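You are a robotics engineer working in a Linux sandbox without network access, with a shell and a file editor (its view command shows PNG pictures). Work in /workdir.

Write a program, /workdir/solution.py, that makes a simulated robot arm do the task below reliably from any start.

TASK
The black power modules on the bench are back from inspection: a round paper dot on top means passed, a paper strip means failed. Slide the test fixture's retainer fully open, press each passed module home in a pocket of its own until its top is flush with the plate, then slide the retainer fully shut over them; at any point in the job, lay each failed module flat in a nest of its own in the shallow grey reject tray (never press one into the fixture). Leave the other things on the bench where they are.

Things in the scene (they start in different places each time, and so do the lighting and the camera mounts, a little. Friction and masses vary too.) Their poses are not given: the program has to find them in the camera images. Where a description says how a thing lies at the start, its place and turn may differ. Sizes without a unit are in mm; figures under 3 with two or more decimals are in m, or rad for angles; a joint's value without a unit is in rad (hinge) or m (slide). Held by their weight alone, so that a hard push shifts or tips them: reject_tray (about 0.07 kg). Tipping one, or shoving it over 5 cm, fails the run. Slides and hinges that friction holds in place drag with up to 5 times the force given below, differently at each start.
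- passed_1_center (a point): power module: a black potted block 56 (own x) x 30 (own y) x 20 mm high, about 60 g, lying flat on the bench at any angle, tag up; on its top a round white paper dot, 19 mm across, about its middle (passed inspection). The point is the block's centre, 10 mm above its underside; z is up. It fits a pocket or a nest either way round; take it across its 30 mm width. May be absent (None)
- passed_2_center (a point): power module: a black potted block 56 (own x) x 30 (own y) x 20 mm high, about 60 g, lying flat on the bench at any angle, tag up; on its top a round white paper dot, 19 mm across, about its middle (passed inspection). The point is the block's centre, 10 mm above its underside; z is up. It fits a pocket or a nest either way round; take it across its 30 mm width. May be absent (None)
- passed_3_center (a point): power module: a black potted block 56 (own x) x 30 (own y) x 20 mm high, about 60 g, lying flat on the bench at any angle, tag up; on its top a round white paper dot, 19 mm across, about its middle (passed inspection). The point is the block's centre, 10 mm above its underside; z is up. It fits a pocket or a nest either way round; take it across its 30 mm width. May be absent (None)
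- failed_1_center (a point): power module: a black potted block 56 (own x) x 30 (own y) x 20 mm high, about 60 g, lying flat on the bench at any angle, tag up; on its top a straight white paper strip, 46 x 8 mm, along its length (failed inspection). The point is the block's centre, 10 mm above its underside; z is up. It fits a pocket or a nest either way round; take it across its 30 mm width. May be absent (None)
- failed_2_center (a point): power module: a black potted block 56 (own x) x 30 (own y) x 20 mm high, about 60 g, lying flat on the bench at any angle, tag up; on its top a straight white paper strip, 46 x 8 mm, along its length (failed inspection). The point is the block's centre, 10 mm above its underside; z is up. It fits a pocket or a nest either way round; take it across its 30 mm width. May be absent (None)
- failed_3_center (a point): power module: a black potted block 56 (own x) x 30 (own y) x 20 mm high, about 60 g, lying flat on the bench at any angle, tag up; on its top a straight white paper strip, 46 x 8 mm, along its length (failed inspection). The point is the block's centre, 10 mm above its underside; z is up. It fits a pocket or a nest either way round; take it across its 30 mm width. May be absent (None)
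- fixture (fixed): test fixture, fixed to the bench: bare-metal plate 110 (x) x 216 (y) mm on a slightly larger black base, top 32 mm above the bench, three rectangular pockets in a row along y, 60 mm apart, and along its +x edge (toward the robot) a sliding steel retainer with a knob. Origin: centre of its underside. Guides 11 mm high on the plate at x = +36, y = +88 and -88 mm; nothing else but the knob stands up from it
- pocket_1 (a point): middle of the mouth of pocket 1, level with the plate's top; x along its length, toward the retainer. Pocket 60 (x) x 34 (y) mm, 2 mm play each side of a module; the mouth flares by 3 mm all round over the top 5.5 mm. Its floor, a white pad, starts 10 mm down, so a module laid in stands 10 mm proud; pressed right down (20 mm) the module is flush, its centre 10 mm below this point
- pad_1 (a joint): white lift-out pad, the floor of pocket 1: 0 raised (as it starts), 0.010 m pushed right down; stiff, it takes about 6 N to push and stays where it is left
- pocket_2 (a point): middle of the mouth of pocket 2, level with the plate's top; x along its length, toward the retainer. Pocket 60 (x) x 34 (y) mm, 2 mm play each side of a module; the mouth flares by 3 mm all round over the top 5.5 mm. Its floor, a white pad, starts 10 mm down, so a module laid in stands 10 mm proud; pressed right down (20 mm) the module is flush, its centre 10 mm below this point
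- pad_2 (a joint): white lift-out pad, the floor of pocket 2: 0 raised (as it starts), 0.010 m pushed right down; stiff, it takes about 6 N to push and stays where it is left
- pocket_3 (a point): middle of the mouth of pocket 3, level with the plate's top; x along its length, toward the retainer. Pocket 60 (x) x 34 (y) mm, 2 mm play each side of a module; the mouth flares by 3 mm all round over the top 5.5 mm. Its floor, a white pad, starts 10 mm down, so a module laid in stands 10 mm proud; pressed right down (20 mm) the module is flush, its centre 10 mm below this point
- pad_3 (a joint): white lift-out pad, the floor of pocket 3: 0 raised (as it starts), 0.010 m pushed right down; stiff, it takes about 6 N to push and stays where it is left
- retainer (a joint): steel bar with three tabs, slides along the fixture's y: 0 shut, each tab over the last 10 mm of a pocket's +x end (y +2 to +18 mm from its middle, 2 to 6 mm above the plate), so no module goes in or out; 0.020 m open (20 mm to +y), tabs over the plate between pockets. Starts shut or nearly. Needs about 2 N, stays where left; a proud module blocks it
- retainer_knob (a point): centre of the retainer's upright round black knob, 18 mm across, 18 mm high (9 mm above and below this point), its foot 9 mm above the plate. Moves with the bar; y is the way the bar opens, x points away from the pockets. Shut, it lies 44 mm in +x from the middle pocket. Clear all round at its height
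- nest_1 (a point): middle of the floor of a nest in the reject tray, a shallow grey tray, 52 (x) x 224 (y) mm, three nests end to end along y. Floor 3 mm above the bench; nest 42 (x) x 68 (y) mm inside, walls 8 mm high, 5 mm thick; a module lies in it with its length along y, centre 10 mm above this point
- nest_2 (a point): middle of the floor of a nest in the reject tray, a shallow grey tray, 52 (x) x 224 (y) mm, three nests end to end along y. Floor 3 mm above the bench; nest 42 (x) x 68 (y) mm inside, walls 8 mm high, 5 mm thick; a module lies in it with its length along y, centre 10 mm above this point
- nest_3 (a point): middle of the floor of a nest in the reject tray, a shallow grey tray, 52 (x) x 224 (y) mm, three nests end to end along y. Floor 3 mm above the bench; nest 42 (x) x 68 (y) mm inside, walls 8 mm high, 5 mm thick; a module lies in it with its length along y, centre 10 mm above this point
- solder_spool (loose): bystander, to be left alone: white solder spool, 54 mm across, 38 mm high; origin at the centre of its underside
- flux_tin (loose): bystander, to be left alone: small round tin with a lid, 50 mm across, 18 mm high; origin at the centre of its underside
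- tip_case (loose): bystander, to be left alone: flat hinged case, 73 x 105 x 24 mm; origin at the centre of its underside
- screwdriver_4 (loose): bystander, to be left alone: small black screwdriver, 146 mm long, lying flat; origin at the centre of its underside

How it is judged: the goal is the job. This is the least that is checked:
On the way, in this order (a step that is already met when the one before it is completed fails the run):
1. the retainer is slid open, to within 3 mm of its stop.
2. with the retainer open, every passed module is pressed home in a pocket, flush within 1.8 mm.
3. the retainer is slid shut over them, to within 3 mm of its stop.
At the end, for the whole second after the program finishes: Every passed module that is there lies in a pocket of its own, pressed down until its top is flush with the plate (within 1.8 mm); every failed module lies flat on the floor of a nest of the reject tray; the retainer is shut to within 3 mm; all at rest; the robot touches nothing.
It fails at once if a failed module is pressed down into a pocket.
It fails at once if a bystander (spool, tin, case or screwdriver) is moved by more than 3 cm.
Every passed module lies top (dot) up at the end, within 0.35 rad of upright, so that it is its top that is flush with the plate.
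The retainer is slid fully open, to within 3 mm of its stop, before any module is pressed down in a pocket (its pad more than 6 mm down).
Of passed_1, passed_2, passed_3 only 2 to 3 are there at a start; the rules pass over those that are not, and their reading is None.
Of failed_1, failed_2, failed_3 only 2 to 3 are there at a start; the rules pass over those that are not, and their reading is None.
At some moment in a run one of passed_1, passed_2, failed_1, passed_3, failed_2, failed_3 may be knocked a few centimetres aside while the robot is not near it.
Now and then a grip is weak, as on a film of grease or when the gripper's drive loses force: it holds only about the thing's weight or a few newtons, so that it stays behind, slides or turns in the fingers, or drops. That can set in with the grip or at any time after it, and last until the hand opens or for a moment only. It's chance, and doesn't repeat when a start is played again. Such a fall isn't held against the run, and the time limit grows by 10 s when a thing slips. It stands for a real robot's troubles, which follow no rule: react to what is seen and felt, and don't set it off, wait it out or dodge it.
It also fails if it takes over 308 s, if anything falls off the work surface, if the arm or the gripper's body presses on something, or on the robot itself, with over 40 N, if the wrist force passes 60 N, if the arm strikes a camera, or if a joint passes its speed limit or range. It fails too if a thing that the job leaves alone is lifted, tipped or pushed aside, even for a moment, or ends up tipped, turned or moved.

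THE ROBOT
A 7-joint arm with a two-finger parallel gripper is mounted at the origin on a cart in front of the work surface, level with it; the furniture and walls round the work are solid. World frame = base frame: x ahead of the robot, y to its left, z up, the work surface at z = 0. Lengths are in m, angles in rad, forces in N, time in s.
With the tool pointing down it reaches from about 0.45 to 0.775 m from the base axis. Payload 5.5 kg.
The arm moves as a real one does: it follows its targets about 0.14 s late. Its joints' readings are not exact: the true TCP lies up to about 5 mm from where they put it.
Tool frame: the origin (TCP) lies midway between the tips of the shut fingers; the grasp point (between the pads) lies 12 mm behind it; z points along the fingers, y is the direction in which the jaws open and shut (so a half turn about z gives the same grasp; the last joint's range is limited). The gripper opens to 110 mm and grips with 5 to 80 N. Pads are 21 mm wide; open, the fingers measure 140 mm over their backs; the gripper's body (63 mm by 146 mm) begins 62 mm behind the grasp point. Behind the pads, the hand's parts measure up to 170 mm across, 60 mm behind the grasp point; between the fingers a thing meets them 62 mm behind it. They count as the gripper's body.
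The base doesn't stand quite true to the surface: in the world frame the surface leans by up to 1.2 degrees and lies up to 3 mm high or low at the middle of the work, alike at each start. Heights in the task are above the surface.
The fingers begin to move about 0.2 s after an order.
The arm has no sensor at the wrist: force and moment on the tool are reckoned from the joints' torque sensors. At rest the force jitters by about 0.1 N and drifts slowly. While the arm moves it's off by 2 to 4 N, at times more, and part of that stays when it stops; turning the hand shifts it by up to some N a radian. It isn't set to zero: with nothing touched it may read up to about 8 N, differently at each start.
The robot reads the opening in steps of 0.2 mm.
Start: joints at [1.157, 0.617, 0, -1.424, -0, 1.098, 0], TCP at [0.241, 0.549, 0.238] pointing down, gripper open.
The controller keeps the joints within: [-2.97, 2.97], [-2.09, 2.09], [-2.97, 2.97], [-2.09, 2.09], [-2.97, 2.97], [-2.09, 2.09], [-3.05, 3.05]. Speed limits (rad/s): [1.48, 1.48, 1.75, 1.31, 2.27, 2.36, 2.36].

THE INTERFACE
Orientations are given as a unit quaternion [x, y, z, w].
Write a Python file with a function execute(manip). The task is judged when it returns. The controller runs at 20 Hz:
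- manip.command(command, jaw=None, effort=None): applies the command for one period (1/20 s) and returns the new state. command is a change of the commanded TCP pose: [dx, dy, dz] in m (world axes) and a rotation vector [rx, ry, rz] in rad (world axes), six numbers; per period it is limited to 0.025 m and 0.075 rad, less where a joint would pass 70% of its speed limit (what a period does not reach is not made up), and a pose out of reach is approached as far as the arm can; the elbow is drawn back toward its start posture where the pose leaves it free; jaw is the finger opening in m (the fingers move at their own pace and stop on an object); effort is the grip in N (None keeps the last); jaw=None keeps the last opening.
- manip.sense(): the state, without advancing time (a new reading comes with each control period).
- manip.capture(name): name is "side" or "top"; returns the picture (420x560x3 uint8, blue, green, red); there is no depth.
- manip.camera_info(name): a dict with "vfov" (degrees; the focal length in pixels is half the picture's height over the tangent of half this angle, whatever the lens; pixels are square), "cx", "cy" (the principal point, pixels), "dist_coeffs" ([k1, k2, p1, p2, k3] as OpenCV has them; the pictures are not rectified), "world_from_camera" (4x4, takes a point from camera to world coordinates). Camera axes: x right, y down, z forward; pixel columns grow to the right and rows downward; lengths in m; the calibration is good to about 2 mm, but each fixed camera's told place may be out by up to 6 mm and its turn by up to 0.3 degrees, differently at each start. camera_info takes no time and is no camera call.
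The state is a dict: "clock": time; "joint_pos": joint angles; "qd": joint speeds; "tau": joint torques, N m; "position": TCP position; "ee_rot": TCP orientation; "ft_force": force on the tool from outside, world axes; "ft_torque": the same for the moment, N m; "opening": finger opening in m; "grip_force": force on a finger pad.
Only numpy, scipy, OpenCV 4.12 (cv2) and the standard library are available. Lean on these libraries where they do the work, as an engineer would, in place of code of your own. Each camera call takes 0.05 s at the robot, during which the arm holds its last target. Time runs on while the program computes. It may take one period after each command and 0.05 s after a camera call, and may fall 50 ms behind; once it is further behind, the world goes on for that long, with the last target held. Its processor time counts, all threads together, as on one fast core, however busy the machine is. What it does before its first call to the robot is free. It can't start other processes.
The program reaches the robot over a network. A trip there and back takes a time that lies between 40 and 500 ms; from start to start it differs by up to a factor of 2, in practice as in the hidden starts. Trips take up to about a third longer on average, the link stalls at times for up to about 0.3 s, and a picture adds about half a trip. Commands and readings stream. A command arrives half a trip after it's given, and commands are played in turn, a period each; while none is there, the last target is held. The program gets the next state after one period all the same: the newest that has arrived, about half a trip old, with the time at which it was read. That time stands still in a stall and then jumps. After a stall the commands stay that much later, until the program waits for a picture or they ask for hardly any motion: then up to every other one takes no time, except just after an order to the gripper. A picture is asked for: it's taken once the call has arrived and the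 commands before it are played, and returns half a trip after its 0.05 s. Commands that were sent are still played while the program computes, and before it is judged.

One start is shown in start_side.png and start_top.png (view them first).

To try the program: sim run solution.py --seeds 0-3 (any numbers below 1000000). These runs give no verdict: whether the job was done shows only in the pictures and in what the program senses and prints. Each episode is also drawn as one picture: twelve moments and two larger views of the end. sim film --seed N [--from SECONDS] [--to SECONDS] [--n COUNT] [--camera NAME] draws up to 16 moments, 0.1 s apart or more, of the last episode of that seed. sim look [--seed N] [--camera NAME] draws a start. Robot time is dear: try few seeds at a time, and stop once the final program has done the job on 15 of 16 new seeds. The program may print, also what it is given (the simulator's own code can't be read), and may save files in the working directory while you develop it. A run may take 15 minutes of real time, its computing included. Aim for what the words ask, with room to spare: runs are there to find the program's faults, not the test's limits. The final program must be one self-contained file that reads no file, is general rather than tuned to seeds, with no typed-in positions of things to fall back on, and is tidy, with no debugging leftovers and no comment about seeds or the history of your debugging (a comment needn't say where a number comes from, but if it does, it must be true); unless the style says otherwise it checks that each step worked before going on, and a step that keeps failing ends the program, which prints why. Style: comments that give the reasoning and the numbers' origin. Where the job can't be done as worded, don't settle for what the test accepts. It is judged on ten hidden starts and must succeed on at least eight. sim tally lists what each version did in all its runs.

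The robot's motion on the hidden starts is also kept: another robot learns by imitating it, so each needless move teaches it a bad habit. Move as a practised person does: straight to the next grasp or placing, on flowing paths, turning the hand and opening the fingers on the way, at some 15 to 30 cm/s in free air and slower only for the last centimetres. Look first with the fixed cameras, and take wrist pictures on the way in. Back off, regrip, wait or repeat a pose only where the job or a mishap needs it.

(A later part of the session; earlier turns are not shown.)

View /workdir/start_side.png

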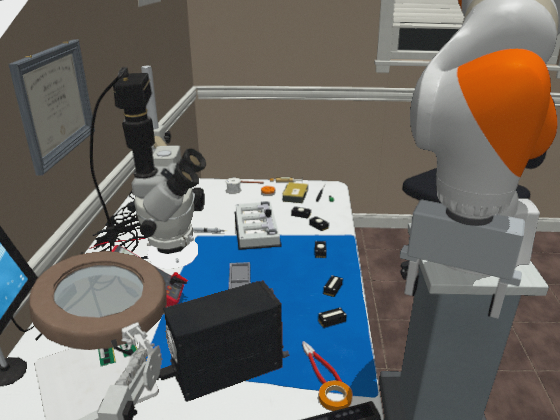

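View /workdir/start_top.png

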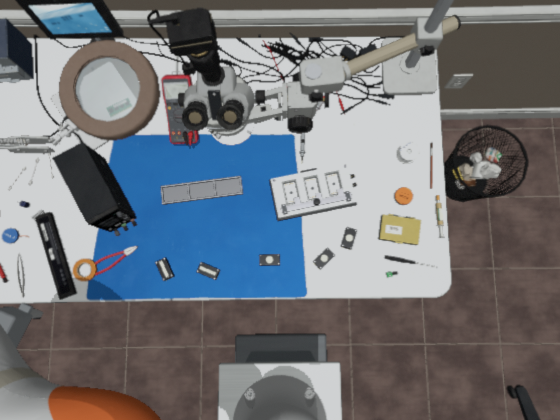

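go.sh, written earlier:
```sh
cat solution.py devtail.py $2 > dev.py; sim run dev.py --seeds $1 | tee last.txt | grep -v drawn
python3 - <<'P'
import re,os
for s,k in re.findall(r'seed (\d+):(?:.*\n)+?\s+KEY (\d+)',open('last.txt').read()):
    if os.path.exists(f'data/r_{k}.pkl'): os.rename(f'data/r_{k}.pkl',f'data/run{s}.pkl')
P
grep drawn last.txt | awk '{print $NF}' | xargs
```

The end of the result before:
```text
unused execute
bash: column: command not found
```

```bash
cd /workdir && python3 dry.py | cut -c1-100 | awk 'NR%4==0 || /STUCK/'; cp solution.py v_a.py; sim run solution.py --seeds 200-203
```

```text
103 clutter gap 66  top 110 psu 39 cpu 0.08 F lean 0.00/0.13 F lean 0.00/0.15
107 clutter gap 35  top 105 psu 999 cpu 0.09 P lean 0.08/0.10
111 clutter gap 61  top 102 psu 999 cpu 0.15
115 clutter gap 19  top 119 psu 58 cpu 0.07
119 clutter gap 33  top 96 psu 64 cpu 0.10 P lean 0.16/0.16
123 clutter gap 37  top 115 psu 80 cpu 0.07
127 clutter gap 68  top 103 psu 47 cpu 0.08
131 clutter gap 40  top 84 psu 29 cpu 0.10 P lean 0.16/0.16 P lean 0.16/0.16
135 clutter gap 69  top 95 psu 999 cpu 0.06
139 clutter gap 65  top 113 psu 83 cpu 0.11 P lean 0.06/0.11
143 clutter gap 72  top 112 psu 35 cpu 0.15
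147 clutter gap 24  top 84 psu 999 cpu 0.08
seed 200: ran (50.98 s, 0.25 s of it while the program computed)
  peaks (forces smoothed over 0.04 s; joint_speed as a share of its limit): {'wrist_N': 28.53, 'joint_speed': 0.57}
  printed:
    found 3 passed and 2 failed modules
    retainer open; the camera was off by -4.1, -4.4 mm
    pressed home: -0.3 mm from flush at 16 N
    pressed home: -0.0 mm from flush at 16 N
    pressed home: -0.0 mm from flush at 18 N
    retainer shut, -0.5 mm from where its stop should be
    job done
seed 201: ran (49.27 s, 0.29 s of it while the program computed)
  peaks (forces smoothed over 0.04 s; joint_speed as a share of its limit): {'wrist_N': 25.36, 'joint_speed': 0.57}
  printed:
    found 2 passed and 2 failed modules
    retainer open; the camera was off by -1.5, 4.1 mm
    the module stayed behind: taking it again
    pressed home: -1.0 mm from flush at 18 N
    pressed home: -0.6 mm from flush at 17 N
    retainer shut, -0.9 mm from where its stop should be
    job done
seed 202: ran (47.08 s, 0.17 s of it while the program computed)
  peaks (forces smoothed over 0.04 s; joint_speed as a share of its limit): {'wrist_N': 27.43, 'joint_speed': 0.57}
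  printed:
    found 3 passed and 3 failed modules
    retainer open; the camera was off by 1.9, -0.8 mm
    pressed home: -0.0 mm from flush at 19 N
    pressed home: -0.2 mm from flush at 18 N
    pressed home: 0.1 mm from flush at 19 N
    retainer shut, -0.6 mm from where its stop should be
    job done
seed 203: ran (53.82 s, 0.29 s of it while the program computed)
  peaks (forces smoothed over 0.04 s; joint_speed as a share of its limit): {'wrist_N': 27.29, 'joint_speed': 0.57}
  printed:
    found 3 passed and 3 failed modules
    retainer open; the camera was off by -3.3, 9.1 mm
    pressed home: -0.7 mm from flush at 16 N
    pressed home: -0.8 mm from flush at 17 N
    pressed home: -0.8 mm from flush at 15 N
    retainer shut, -0.7 mm from where its stop should be
    job done
seed 200 drawn, picture: /workdir/pics/film_52_200.png
seed 201 drawn, picture: /workdir/pics/film_52_201.png
seed 202 drawn, picture: /workdir/pics/film_52_202.png
seed 203 drawn, picture: /workdir/pics/film_52_203.png
4 run
```

View /workdir/pics/film_52_200.png

View /workdir/pics/film_52_201.png

View /workdir/pics/film_52_202.png

View /workdir/pics/film_52_203.png

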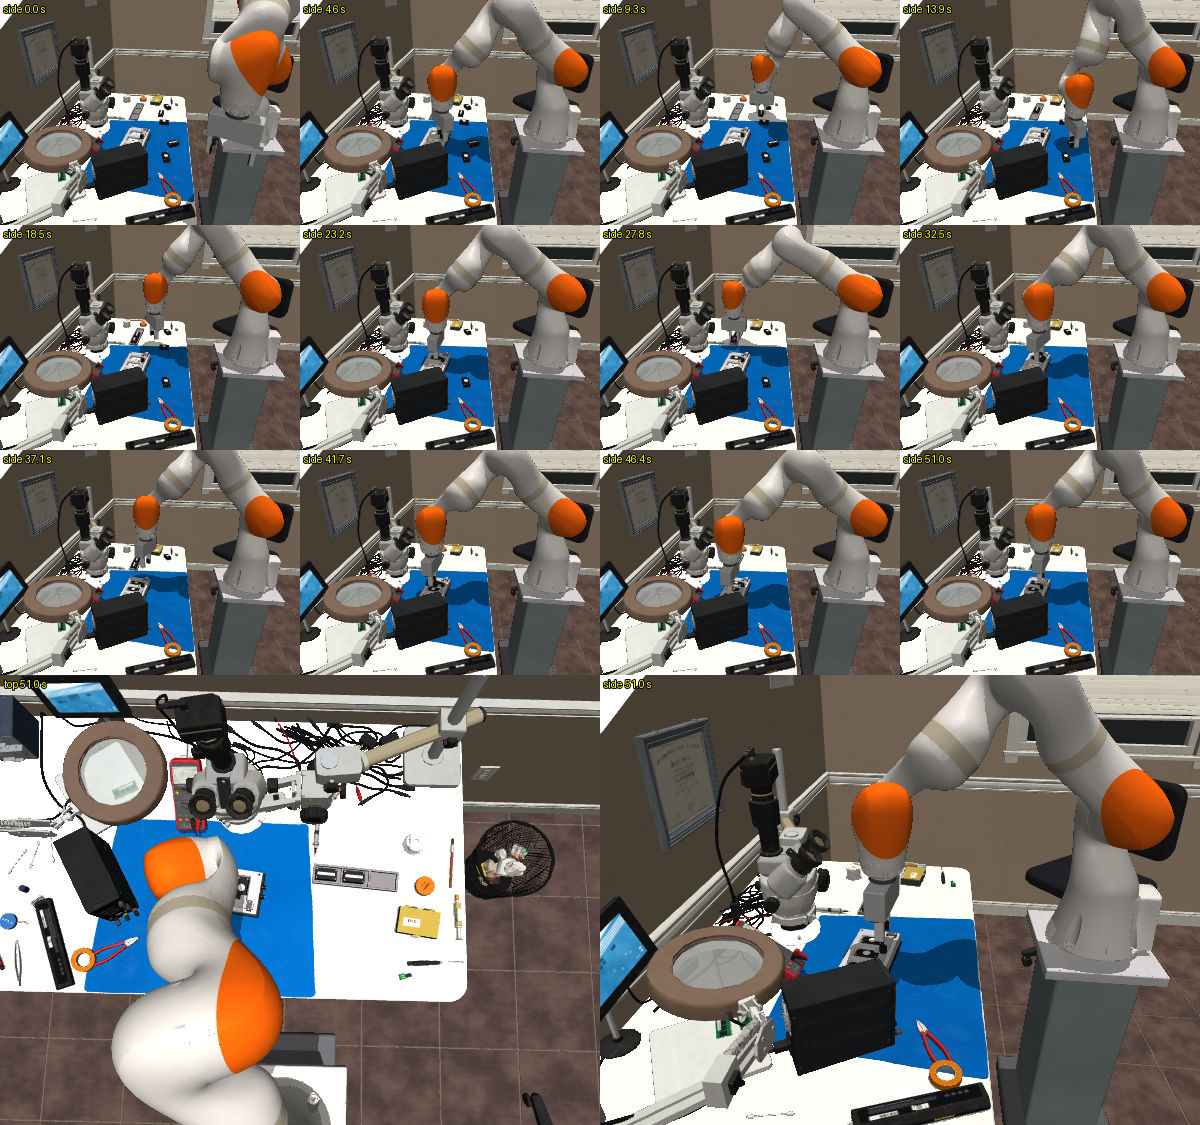

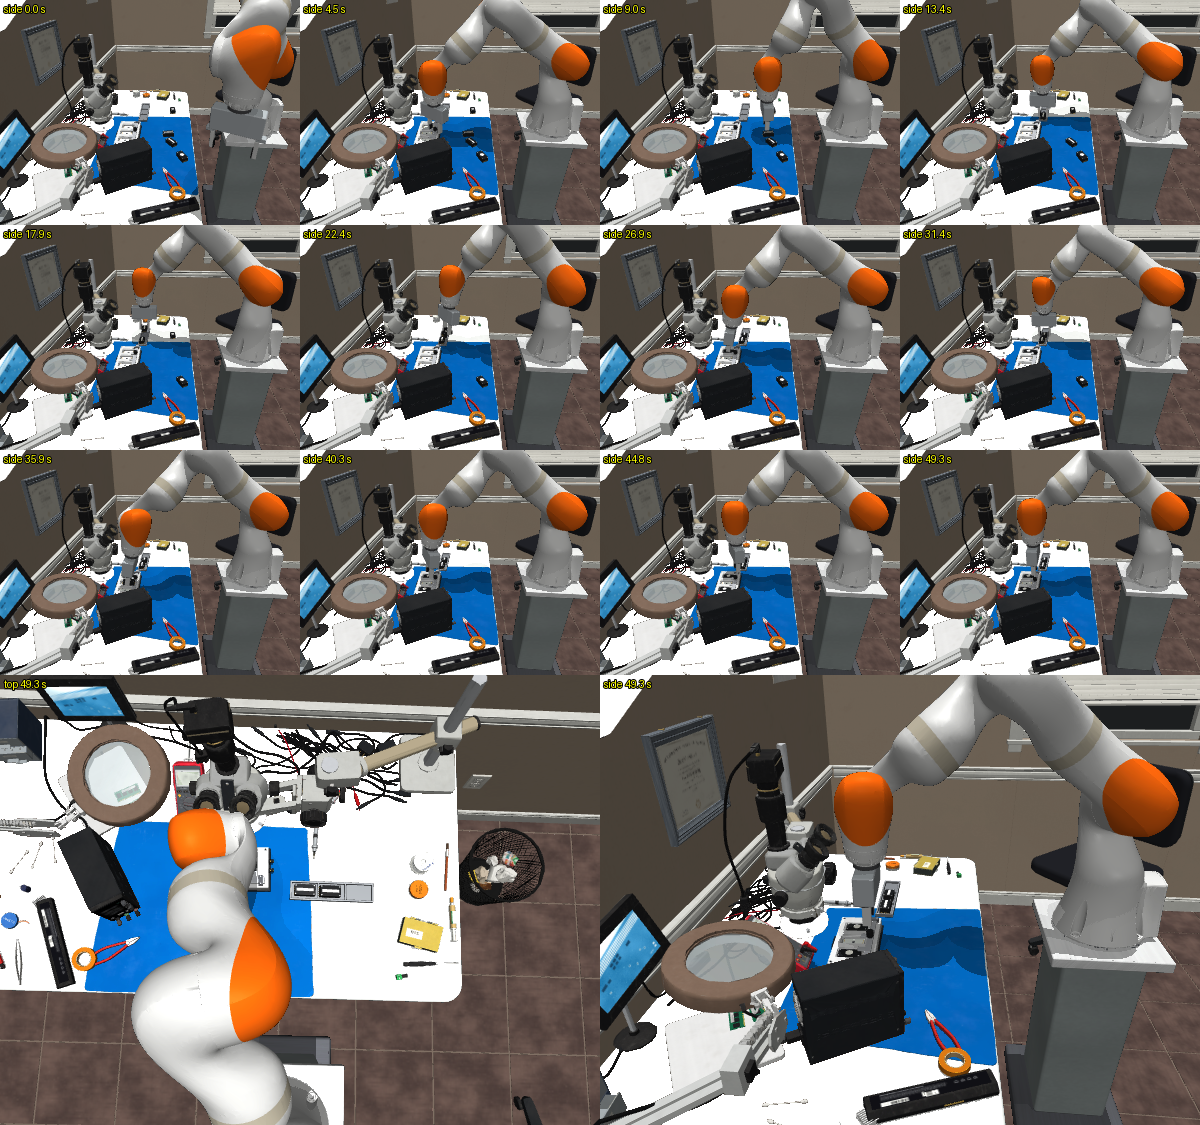

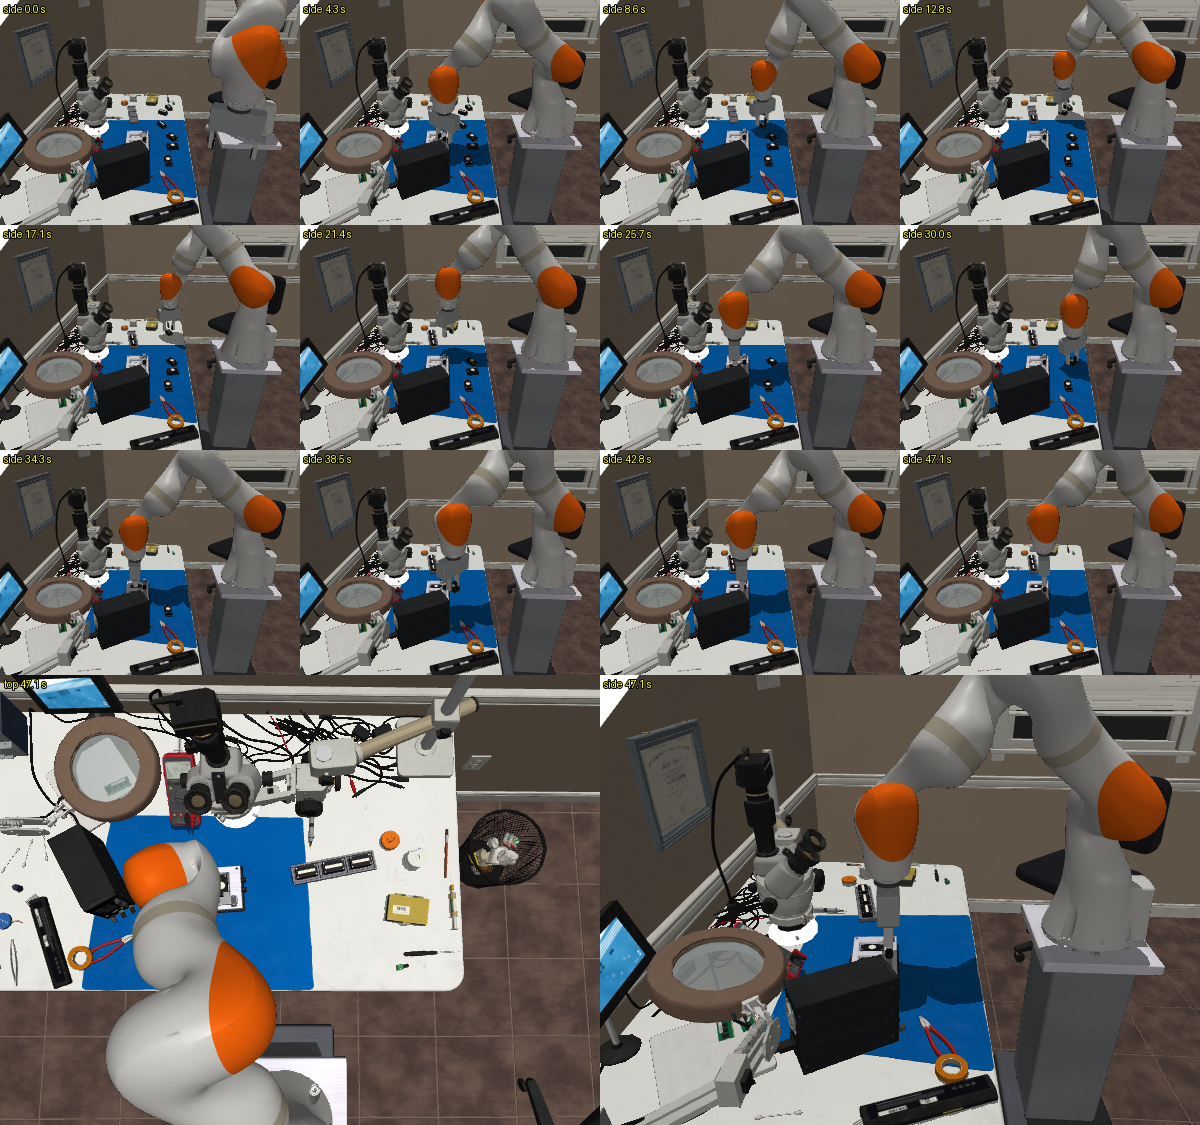

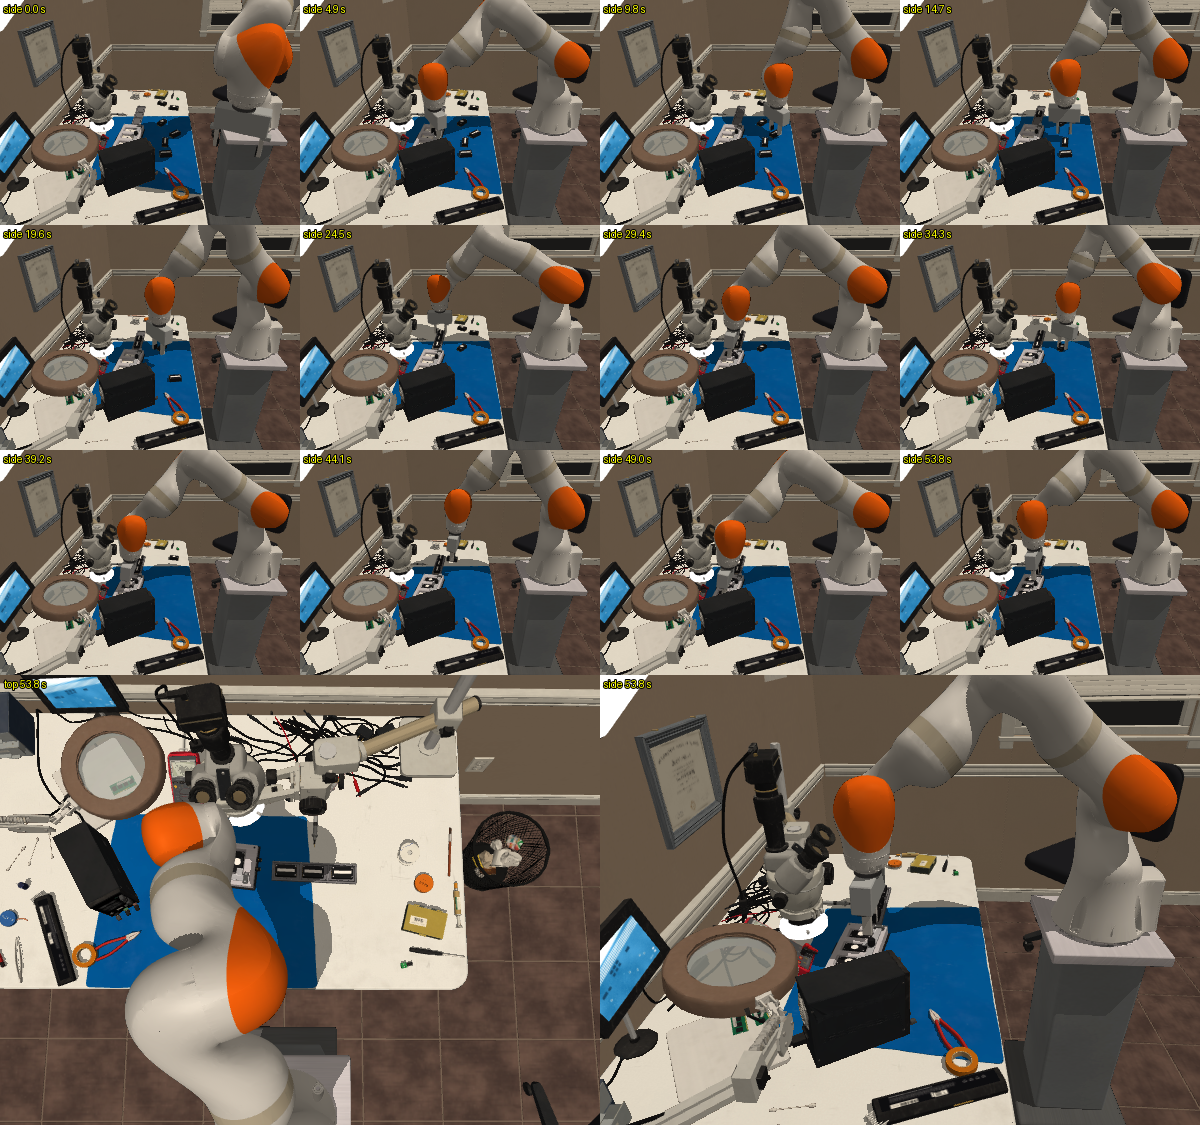

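```bash
cd /workdir && bash go.sh 200-201
```

```text
seed 200: ran (50.94 s, 0.18 s of it while the program computed)
  peaks (forces smoothed over 0.04 s; joint_speed as a share of its limit): {'wrist_N': 30.73, 'joint_speed': 0.57}
  printed:
    KEY 328520
    0.0 found 3 passed and 2 failed modules
    6.5 retainer open; the camera was off by -4.1, -4.4 mm
    6.9   -> F pick [ 0.477 -0.152  0.008  1.489  0.     0.   ] place [ 0.633 -0.173  0.014  1.497  0.     0.   ] open 46
    11.0   -> F pick [0.401 0.165 0.008 3.579 0.    0.   ] place [ 0.639 -0.1    0.014  4.638  0.     0.   ] open 46
    16.7   -> P pick [ 0.453 -0.041  0.008  3.144  0.     0.   ] place [0.594 0.119 0.034 3.011 0.    0.   ] open 46
    23.7 pressed home: -0.3 mm from flush at 16 N
    23.7      upd F placed [ 1.2 -0.6] 0.5 deg
    23.7      upd F placed [ 3.6 -1.1] -0.9 deg
    23.7   -> F pick [ 0.64  -0.096  0.012  1.48   0.     0.   ] place [ 0.639 -0.1    0.014  1.497  0.     0.   ] open 46
    27.8   -> P pick [0.434 0.277 0.008 1.828 0.    0.   ] place [0.602 0.179 0.034 3.011 0.    0.   ] open 46
    35.6 pressed home: -0.0 mm from flush at 17 N
    35.6      upd F placed [ 1.  -0.1] -0.0 deg
    35.6   -> P pick [ 0.44  -0.251  0.008  2.05   0.     0.   ] place [0.61  0.238 0.034 3.011 0.    0.   ] open 46
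    45.5 pressed home: 0.0 mm from flush at 18 N
    49.0 retainer shut, -0.6 mm from where its stop should be
    49.5 job done
seed 201: ran (50.88 s, 0.27 s of it while the program computed)
  peaks (forces smoothed over 0.04 s; joint_speed as a share of its limit): {'wrist_N': 25.07, 'joint_speed': 0.57}
  printed:
    KEY 300592
    0.0 found 2 passed and 2 failed modules
    7.4 retainer open; the camera was off by -1.5, 4.1 mm
    8.0   -> F pick [0.445 0.124 0.008 3.318 0.    0.   ] place [ 0.598 -0.041  0.014  4.725  0.     0.   ] open 46
    12.1   -> F pick [0.428 0.198 0.008 5.42  0.    0.   ] place [ 0.599 -0.114  0.014  4.725  0.     0.   ] open 46
    17.2   -> P pick [ 0.424 -0.139  0.008  4.819  0.017 -0.159] place [ 0.661  0.099  0.035  3.174 -0.162 -0.005] open 46
    26.1 pressed home: -1.0 mm from flush at 17 N
    26.1      upd F placed [ 2.1 -0.7] -0.5 deg
    26.1   -> F pick [ 0.599 -0.111  0.012  1.575  0.     0.   ] place [ 0.599 -0.114  0.014  1.584  0.     0.   ] open 46
    30.0   -> P pick [ 0.378  0.302  0.008  2.082 -0.078  0.14 ] place [ 0.657  0.219  0.035  3.174 -0.16  -0.005] open 46
    38.1 pressed home: -0.6 mm from flush at 19 N
    38.1      upd F placed [ 0.1 -0.5] -0.4 deg
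    38.1      upd F loose [-10.5  -9. ] -1.0 deg
    38.1      TRAY moved [  1.5  -5.  -25.4]
    38.1   -> F pick [ 0.599 -0.113  0.012  1.576  0.     0.   ] place [ 0.6   -0.119  0.014  1.558  0.     0.   ] open 46
    41.8   -> F pick [ 0.607 -0.051  0.012  1.566  0.     0.   ] place [ 0.601 -0.046  0.014  1.558  0.     0.   ] open 46
    48.8 retainer shut, -0.4 mm from where its stop should be
    49.3      upd F placed [-1.6 -0.7] -0.5 deg
    49.3      upd F placed [ 0.7 -0.5] -0.2 deg
    49.3 job done
2 run
/workdir/pics/film_54_200.png /workdir/pics/film_54_201.png
```

```bash
cd /workdir && cat pl.py; python3 pl.py 200 15.2 16.9 1; echo; python3 pl.py 201 15.6 17.4 1; ls data/run*.pkl; diff solution.py v_a.py && echo same
```

```text
import pickle,sys,numpy as np
np.set_printoptions(precision=1,suppress=True,linewidth=200,floatmode='fixed')
def read(seed):
    f=open(f'data/run{seed}.pkl','rb');o=[]
    while True:
        try:o.append(pickle.load(f))
        except Exception: return o
if __name__=='__main__':
    a,b=map(float,sys.argv[2:4]); n=int(sys.argv[4]) if len(sys.argv)>4 else 1
    for i,r in enumerate(read(sys.argv[1])):
        if r[0]=='s' and a<=r[1]['clock']<=b and (i%n==0 or r[1]['jaw'] is not None):
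            l=r[1];p=l['position']*1e3;print('%.2f'%l['clock'],p[:2],'h %.1f'%(p[2]-1.5-.022*(p[0]-550)),'d',l['d'][:3]*1e3,'%.3f'%l['d'][5],'F',l['ft_force'],'o %.1f g %.1f'%(l['opening']*1e3,l['grip_force']),l['jaw'] if l['jaw'] is not None else '')
        if r[0]=='pic' and a<=r[2]<=b: print('   pic',r[1])
15.23 [525.2  27.0] h 94.3 d [  9.2 -10.2  -0.8] 0.041 F [ 4.9 -0.2  4.0] o 30.0 g 15.0 
15.28 [530.0  21.3] h 94.3 d [  9.2 -10.2  -1.0] 0.041 F [ 4.3 -0.1  3.5] o 30.0 g 15.0 
15.33 [533.4  17.2] h 94.2 d [  9.2 -10.2  -1.3] 0.041 F [0.4 5.8 4.0] o 30.0 g 15.0 
15.38 [537.0  13.3] h 94.0 d [  9.1 -10.1  -1.7] 0.041 F [-1.5  8.2  3.3] o 30.0 g 15.0 
15.43 [542.2   7.9] h 93.8 d [  9.1 -10.1  -2.1] 0.040 F [-0.4  7.2  4.0] o 30.0 g 15.0 
15.48 [551.4  -2.1] h 93.2 d [  9.0 -10.0  -2.7] 0.040 F [0.6 6.0 3.3] o 30.0 g 15.0 
15.53 [560.1 -11.6] h 92.3 d [ 8.9 -9.9 -3.5] 0.040 F [1.6 5.2 3.7] o 30.0 g 15.0 
15.58 [569.0 -21.5] h 91.2 d [ 8.6 -9.6 -4.6] 0.038 F [1.0 4.5 4.2] o 30.0 g 15.0 
15.63 [578.1 -31.6] h 89.7 d [ 7.4 -8.2 -6.2] 0.033 F [0.4 3.4 6.2] o 30.0 g 15.0 
15.68 [587.2 -41.7] h 88.0 d [ 4.7 -5.2 -8.6] 0.021 F [1.6 4.0 5.4] o 30.0 g 15.0 
15.73 [596.3 -51.7] h 85.8 d [ 0.5 -0.6 -9.8] 0.002 F [1.9 4.6 2.5] o 30.0 g 15.0 
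15.78 [605.4 -61.8] h 83.0 d [ 0.0  0.0 -8.4] 0.000 F [-0.1  5.4  2.2] o 30.0 g 15.0 
15.83 [614.3 -71.6] h 79.5 d [ 0.0  0.0 -7.0] 0.000 F [3.0 4.4 2.6] o 30.0 g 15.0 
15.88 [622.7 -81.0] h 74.9 d [ 0.0  0.0 -5.5] 0.000 F [3.4 3.8 3.4] o 30.0 g 15.0 
15.93 [629.8 -89.2] h 68.8 d [ 0.0  0.0 -4.1] 0.000 F [3.9 1.5 5.3] o 30.0 g 6.2 
15.98 [634.6 -94.6] h 61.1 d [ 0.0  0.0 -2.6] 0.000 F [3.0 0.8 5.9] o 30.0 g 5.6 
16.03 [636.9 -97.6] h 52.6 d [ 0.0  0.0 -2.0] 0.000 F [3.6 4.0 4.5] o 30.0 g 5.5 
16.08 [637.9 -98.8] h 44.4 d [ 0.0  0.0 -2.0] 0.000 F [1.0 4.6 3.2] o 30.0 g 15.0 
16.12 [638.3 -99.3] h 38.3 d [ 0.0  0.0 -2.0] 0.000 F [1.4 4.6 2.9] o 30.0 g 15.0 
16.18 [638.6 -99.6] h 31.3 d [ 0.0  0.0 -1.3] 0.000 F [1.2 3.5 3.5] o 30.0 g 15.0 
16.23 [638.6 -99.7] h 26.7 d [ 0.0  0.0 -0.7] 0.000 F [2.2 3.3 3.5] o 30.0 g 15.0 
16.28 [638.6 -99.7] h 23.3 d [0.0 0.0 0.0] 0.000 F [1.4 4.7 4.3] o 30.0 g 15.0 0.046
16.33 [638.8 -99.9] h 20.8 d [0.0 0.0 0.0] 0.000 F [ 0.8  1.6 12.1] o 30.0 g 15.0 
16.38 [ 639.0 -100.0] h 18.7 d [0.0 0.0 0.0] 0.000 F [ 1.6 -0.3 11.7] o 30.0 g 15.0 
16.43 [ 639.0 -100.0] h 17.1 d [0.0 0.0 0.0] 0.000 F [ 1.7  0.5 11.2] o 30.0 g 15.0 
16.48 [ 639.0 -100.0] h 15.4 d [0.0 0.0 0.0] 0.000 F [ 2.1  1.4 11.0] o 30.0 g 15.0 
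16.53 [ 639.1 -100.1] h 14.7 d [0.0 0.0 0.0] 0.000 F [-3.5  2.3 31.4] o 30.0 g 15.0 
16.58 [ 639.1 -100.1] h 14.6 d [0.0 0.0 0.0] 0.000 F [-6.6  2.8 36.4] o 30.0 g 15.0 
16.63 [ 639.2 -100.0] h 14.4 d [0.0 0.0 0.0] 0.000 F [4.4 3.7 4.3] o 31.4 g 0.0 
16.68 [639.0 -99.9] h 13.8 d [0.0 0.0 0.0] 0.000 F [1.9 3.9 4.4] o 40.3 g 0.0 
16.73 [638.9 -99.8] h 13.6 d [0.0 0.0 0.0] 0.000 F [2.1 4.0 5.1] o 44.1 g 0.0 
   pic top
   pic side

15.63 [499.0  69.0] h 93.6 d [  6.6 -12.1  -0.1] -0.027 F [ 0.4  1.8 -2.7] o 30.0 g 15.0 
15.69 [506.7  54.9] h 94.1 d [  6.6 -12.1  -0.3] -0.027 F [ 0.1  2.4 -0.9] o 30.0 g 15.0 
15.73 [512.2  44.9] h 94.2 d [  6.6 -12.1  -0.6] -0.027 F [-0.9  3.0  0.2] o 30.0 g 15.0 
15.78 [517.8  34.8] h 94.2 d [  6.6 -12.0  -0.8] -0.027 F [ 0.0  3.5 -0.4] o 30.0 g 15.0 
15.78 [517.8  34.8] h 94.2 d [  6.6 -12.0  -1.1] -0.027 F [ 0.0  3.5 -0.4] o 30.0 g 15.0 
15.78 [517.8  34.8] h 94.2 d [  6.6 -12.0  -1.4] -0.027 F [ 0.0  3.5 -0.4] o 30.0 g 15.0 
15.93 [538.0  -2.3] h 92.8 d [  6.6 -12.0  -1.8] -0.027 F [ 2.1 -3.5 -0.1] o 30.0 g 15.0 
15.98 [541.4  -9.1] h 92.3 d [  6.5 -11.9  -2.2] -0.027 F [ 1.3 -0.5  0.1] o 30.0 g 15.0 
16.04 [543.6 -13.3] h 92.0 d [  6.5 -11.8  -2.7] -0.026 F [-3.0  6.9  0.8] o 30.0 g 15.0 
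16.08 [546.2 -17.7] h 91.5 d [  6.4 -11.6  -3.5] -0.026 F [-2.1  6.5  0.3] o 30.0 g 15.0 
16.14 [551.9 -27.8] h 90.4 d [  6.2 -11.3  -4.7] -0.025 F [-2.5  3.8  1.0] o 30.0 g 15.0 
16.19 [557.9 -38.5] h 89.0 d [ 5.3 -9.6 -6.3] -0.021 F [-0.7  3.8 -0.7] o 30.0 g 15.0 
16.24 [564.1 -49.8] h 87.1 d [ 3.3 -6.1 -8.6] -0.014 F [ 0.3  1.6 -0.9] o 30.0 g 15.0 
16.28 [569.5 -59.5] h 85.2 d [ 0.3 -0.6 -9.7] -0.001 F [-0.2  1.4  0.3] o 30.0 g 15.0 
16.33 [575.9 -71.2] h 82.3 d [ 0.0  0.0 -8.4] 0.000 F [1.4 2.1 2.0] o 30.0 g 15.0 
16.39 [583.2 -84.6] h 77.9 d [ 0.0  0.0 -6.9] 0.000 F [0.6 1.9 1.6] o 30.0 g 15.0 
16.43 [588.1 -93.5] h 73.8 d [ 0.0  0.0 -5.5] 0.000 F [ 1.6 -0.5  2.3] o 30.0 g 15.0 
16.49 [ 593.6 -103.8] h 66.2 d [ 0.0  0.0 -4.0] 0.000 F [ 0.5 -1.2  1.0] o 30.0 g 15.0 
16.54 [ 596.3 -109.1] h 58.1 d [ 0.0  0.0 -2.6] 0.000 F [ 1.4 -1.8 -0.2] o 30.0 g 15.0 
16.59 [ 597.5 -111.6] h 49.7 d [ 0.0  0.0 -2.0] 0.000 F [ 1.3  1.1 -0.2] o 30.0 g 15.0 
16.63 [ 598.0 -112.6] h 43.1 d [ 0.0  0.0 -2.0] 0.000 F [ 1.6  2.8 -1.2] o 30.0 g 15.0 
16.69 [ 598.2 -113.2] h 35.1 d [ 0.0  0.0 -2.0] 0.000 F [ 2.1  2.4 -0.8] o 30.0 g 15.0 
16.73 [ 598.4 -113.3] h 30.5 d [ 0.0  0.0 -1.3] 0.000 F [ 0.8  1.5 -1.2] o 30.0 g 15.0 
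16.78 [ 598.4 -113.4] h 26.1 d [ 0.0  0.0 -0.7] 0.000 F [ 0.1  1.3 -1.5] o 30.0 g 15.0 
16.83 [ 598.4 -113.4] h 22.8 d [0.0 0.0 0.0] 0.000 F [ 0.1  2.0 -0.5] o 30.0 g 15.0 0.046
16.89 [ 598.4 -113.5] h 19.9 d [0.0 0.0 0.0] 0.000 F [ 0.1  1.9 -1.0] o 30.0 g 15.0 
16.94 [ 598.5 -113.5] h 17.8 d [0.0 0.0 0.0] 0.000 F [-0.1  1.2 -0.4] o 30.0 g 15.0 
16.99 [ 598.6 -113.6] h 16.1 d [0.0 0.0 0.0] 0.000 F [-0.1 -0.2  6.0] o 30.0 g 15.0 
17.03 [ 598.7 -113.7] h 15.1 d [0.0 0.0 0.0] 0.000 F [-0.5 -0.8  6.4] o 30.0 g 15.0 
17.08 [ 598.7 -113.7] h 14.4 d [0.0 0.0 0.0] 0.000 F [-0.0 -0.1  6.4] o 30.0 g 15.0 
17.14 [ 598.7 -113.7] h 14.0 d [0.0 0.0 0.0] 0.000 F [-0.3 -0.1  6.7] o 30.0 g 15.0 
17.19 [ 598.7 -113.7] h 13.7 d [0.0 0.0 0.0] 0.000 F [0.1 1.9 0.5] o 34.6 g 0.0 
17.24 [ 598.6 -113.6] h 13.6 d [0.0 0.0 0.0] 0.000 F [0.3 1.6 0.8] o 42.0 g 0.0 
   pic top
   pic side
data/run0.pkl
data/run1.pkl
data/run10.pkl
data/run11.pkl
data/run12.pkl
data/run13.pkl
data/run14.pkl
data/run15.pkl
data/run16.pkl
data/run17.pkl
data/run2.pkl
data/run20.pkl
data/run200.pkl
data/run201.pkl
data/run21.pkl
data/run22.pkl
data/run23.pkl
data/run3.pkl
data/run4.pkl
data/run5.pkl
data/run6.pkl
data/run7.pkl
data/run8.pkl
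data/run9.pkl
same
```

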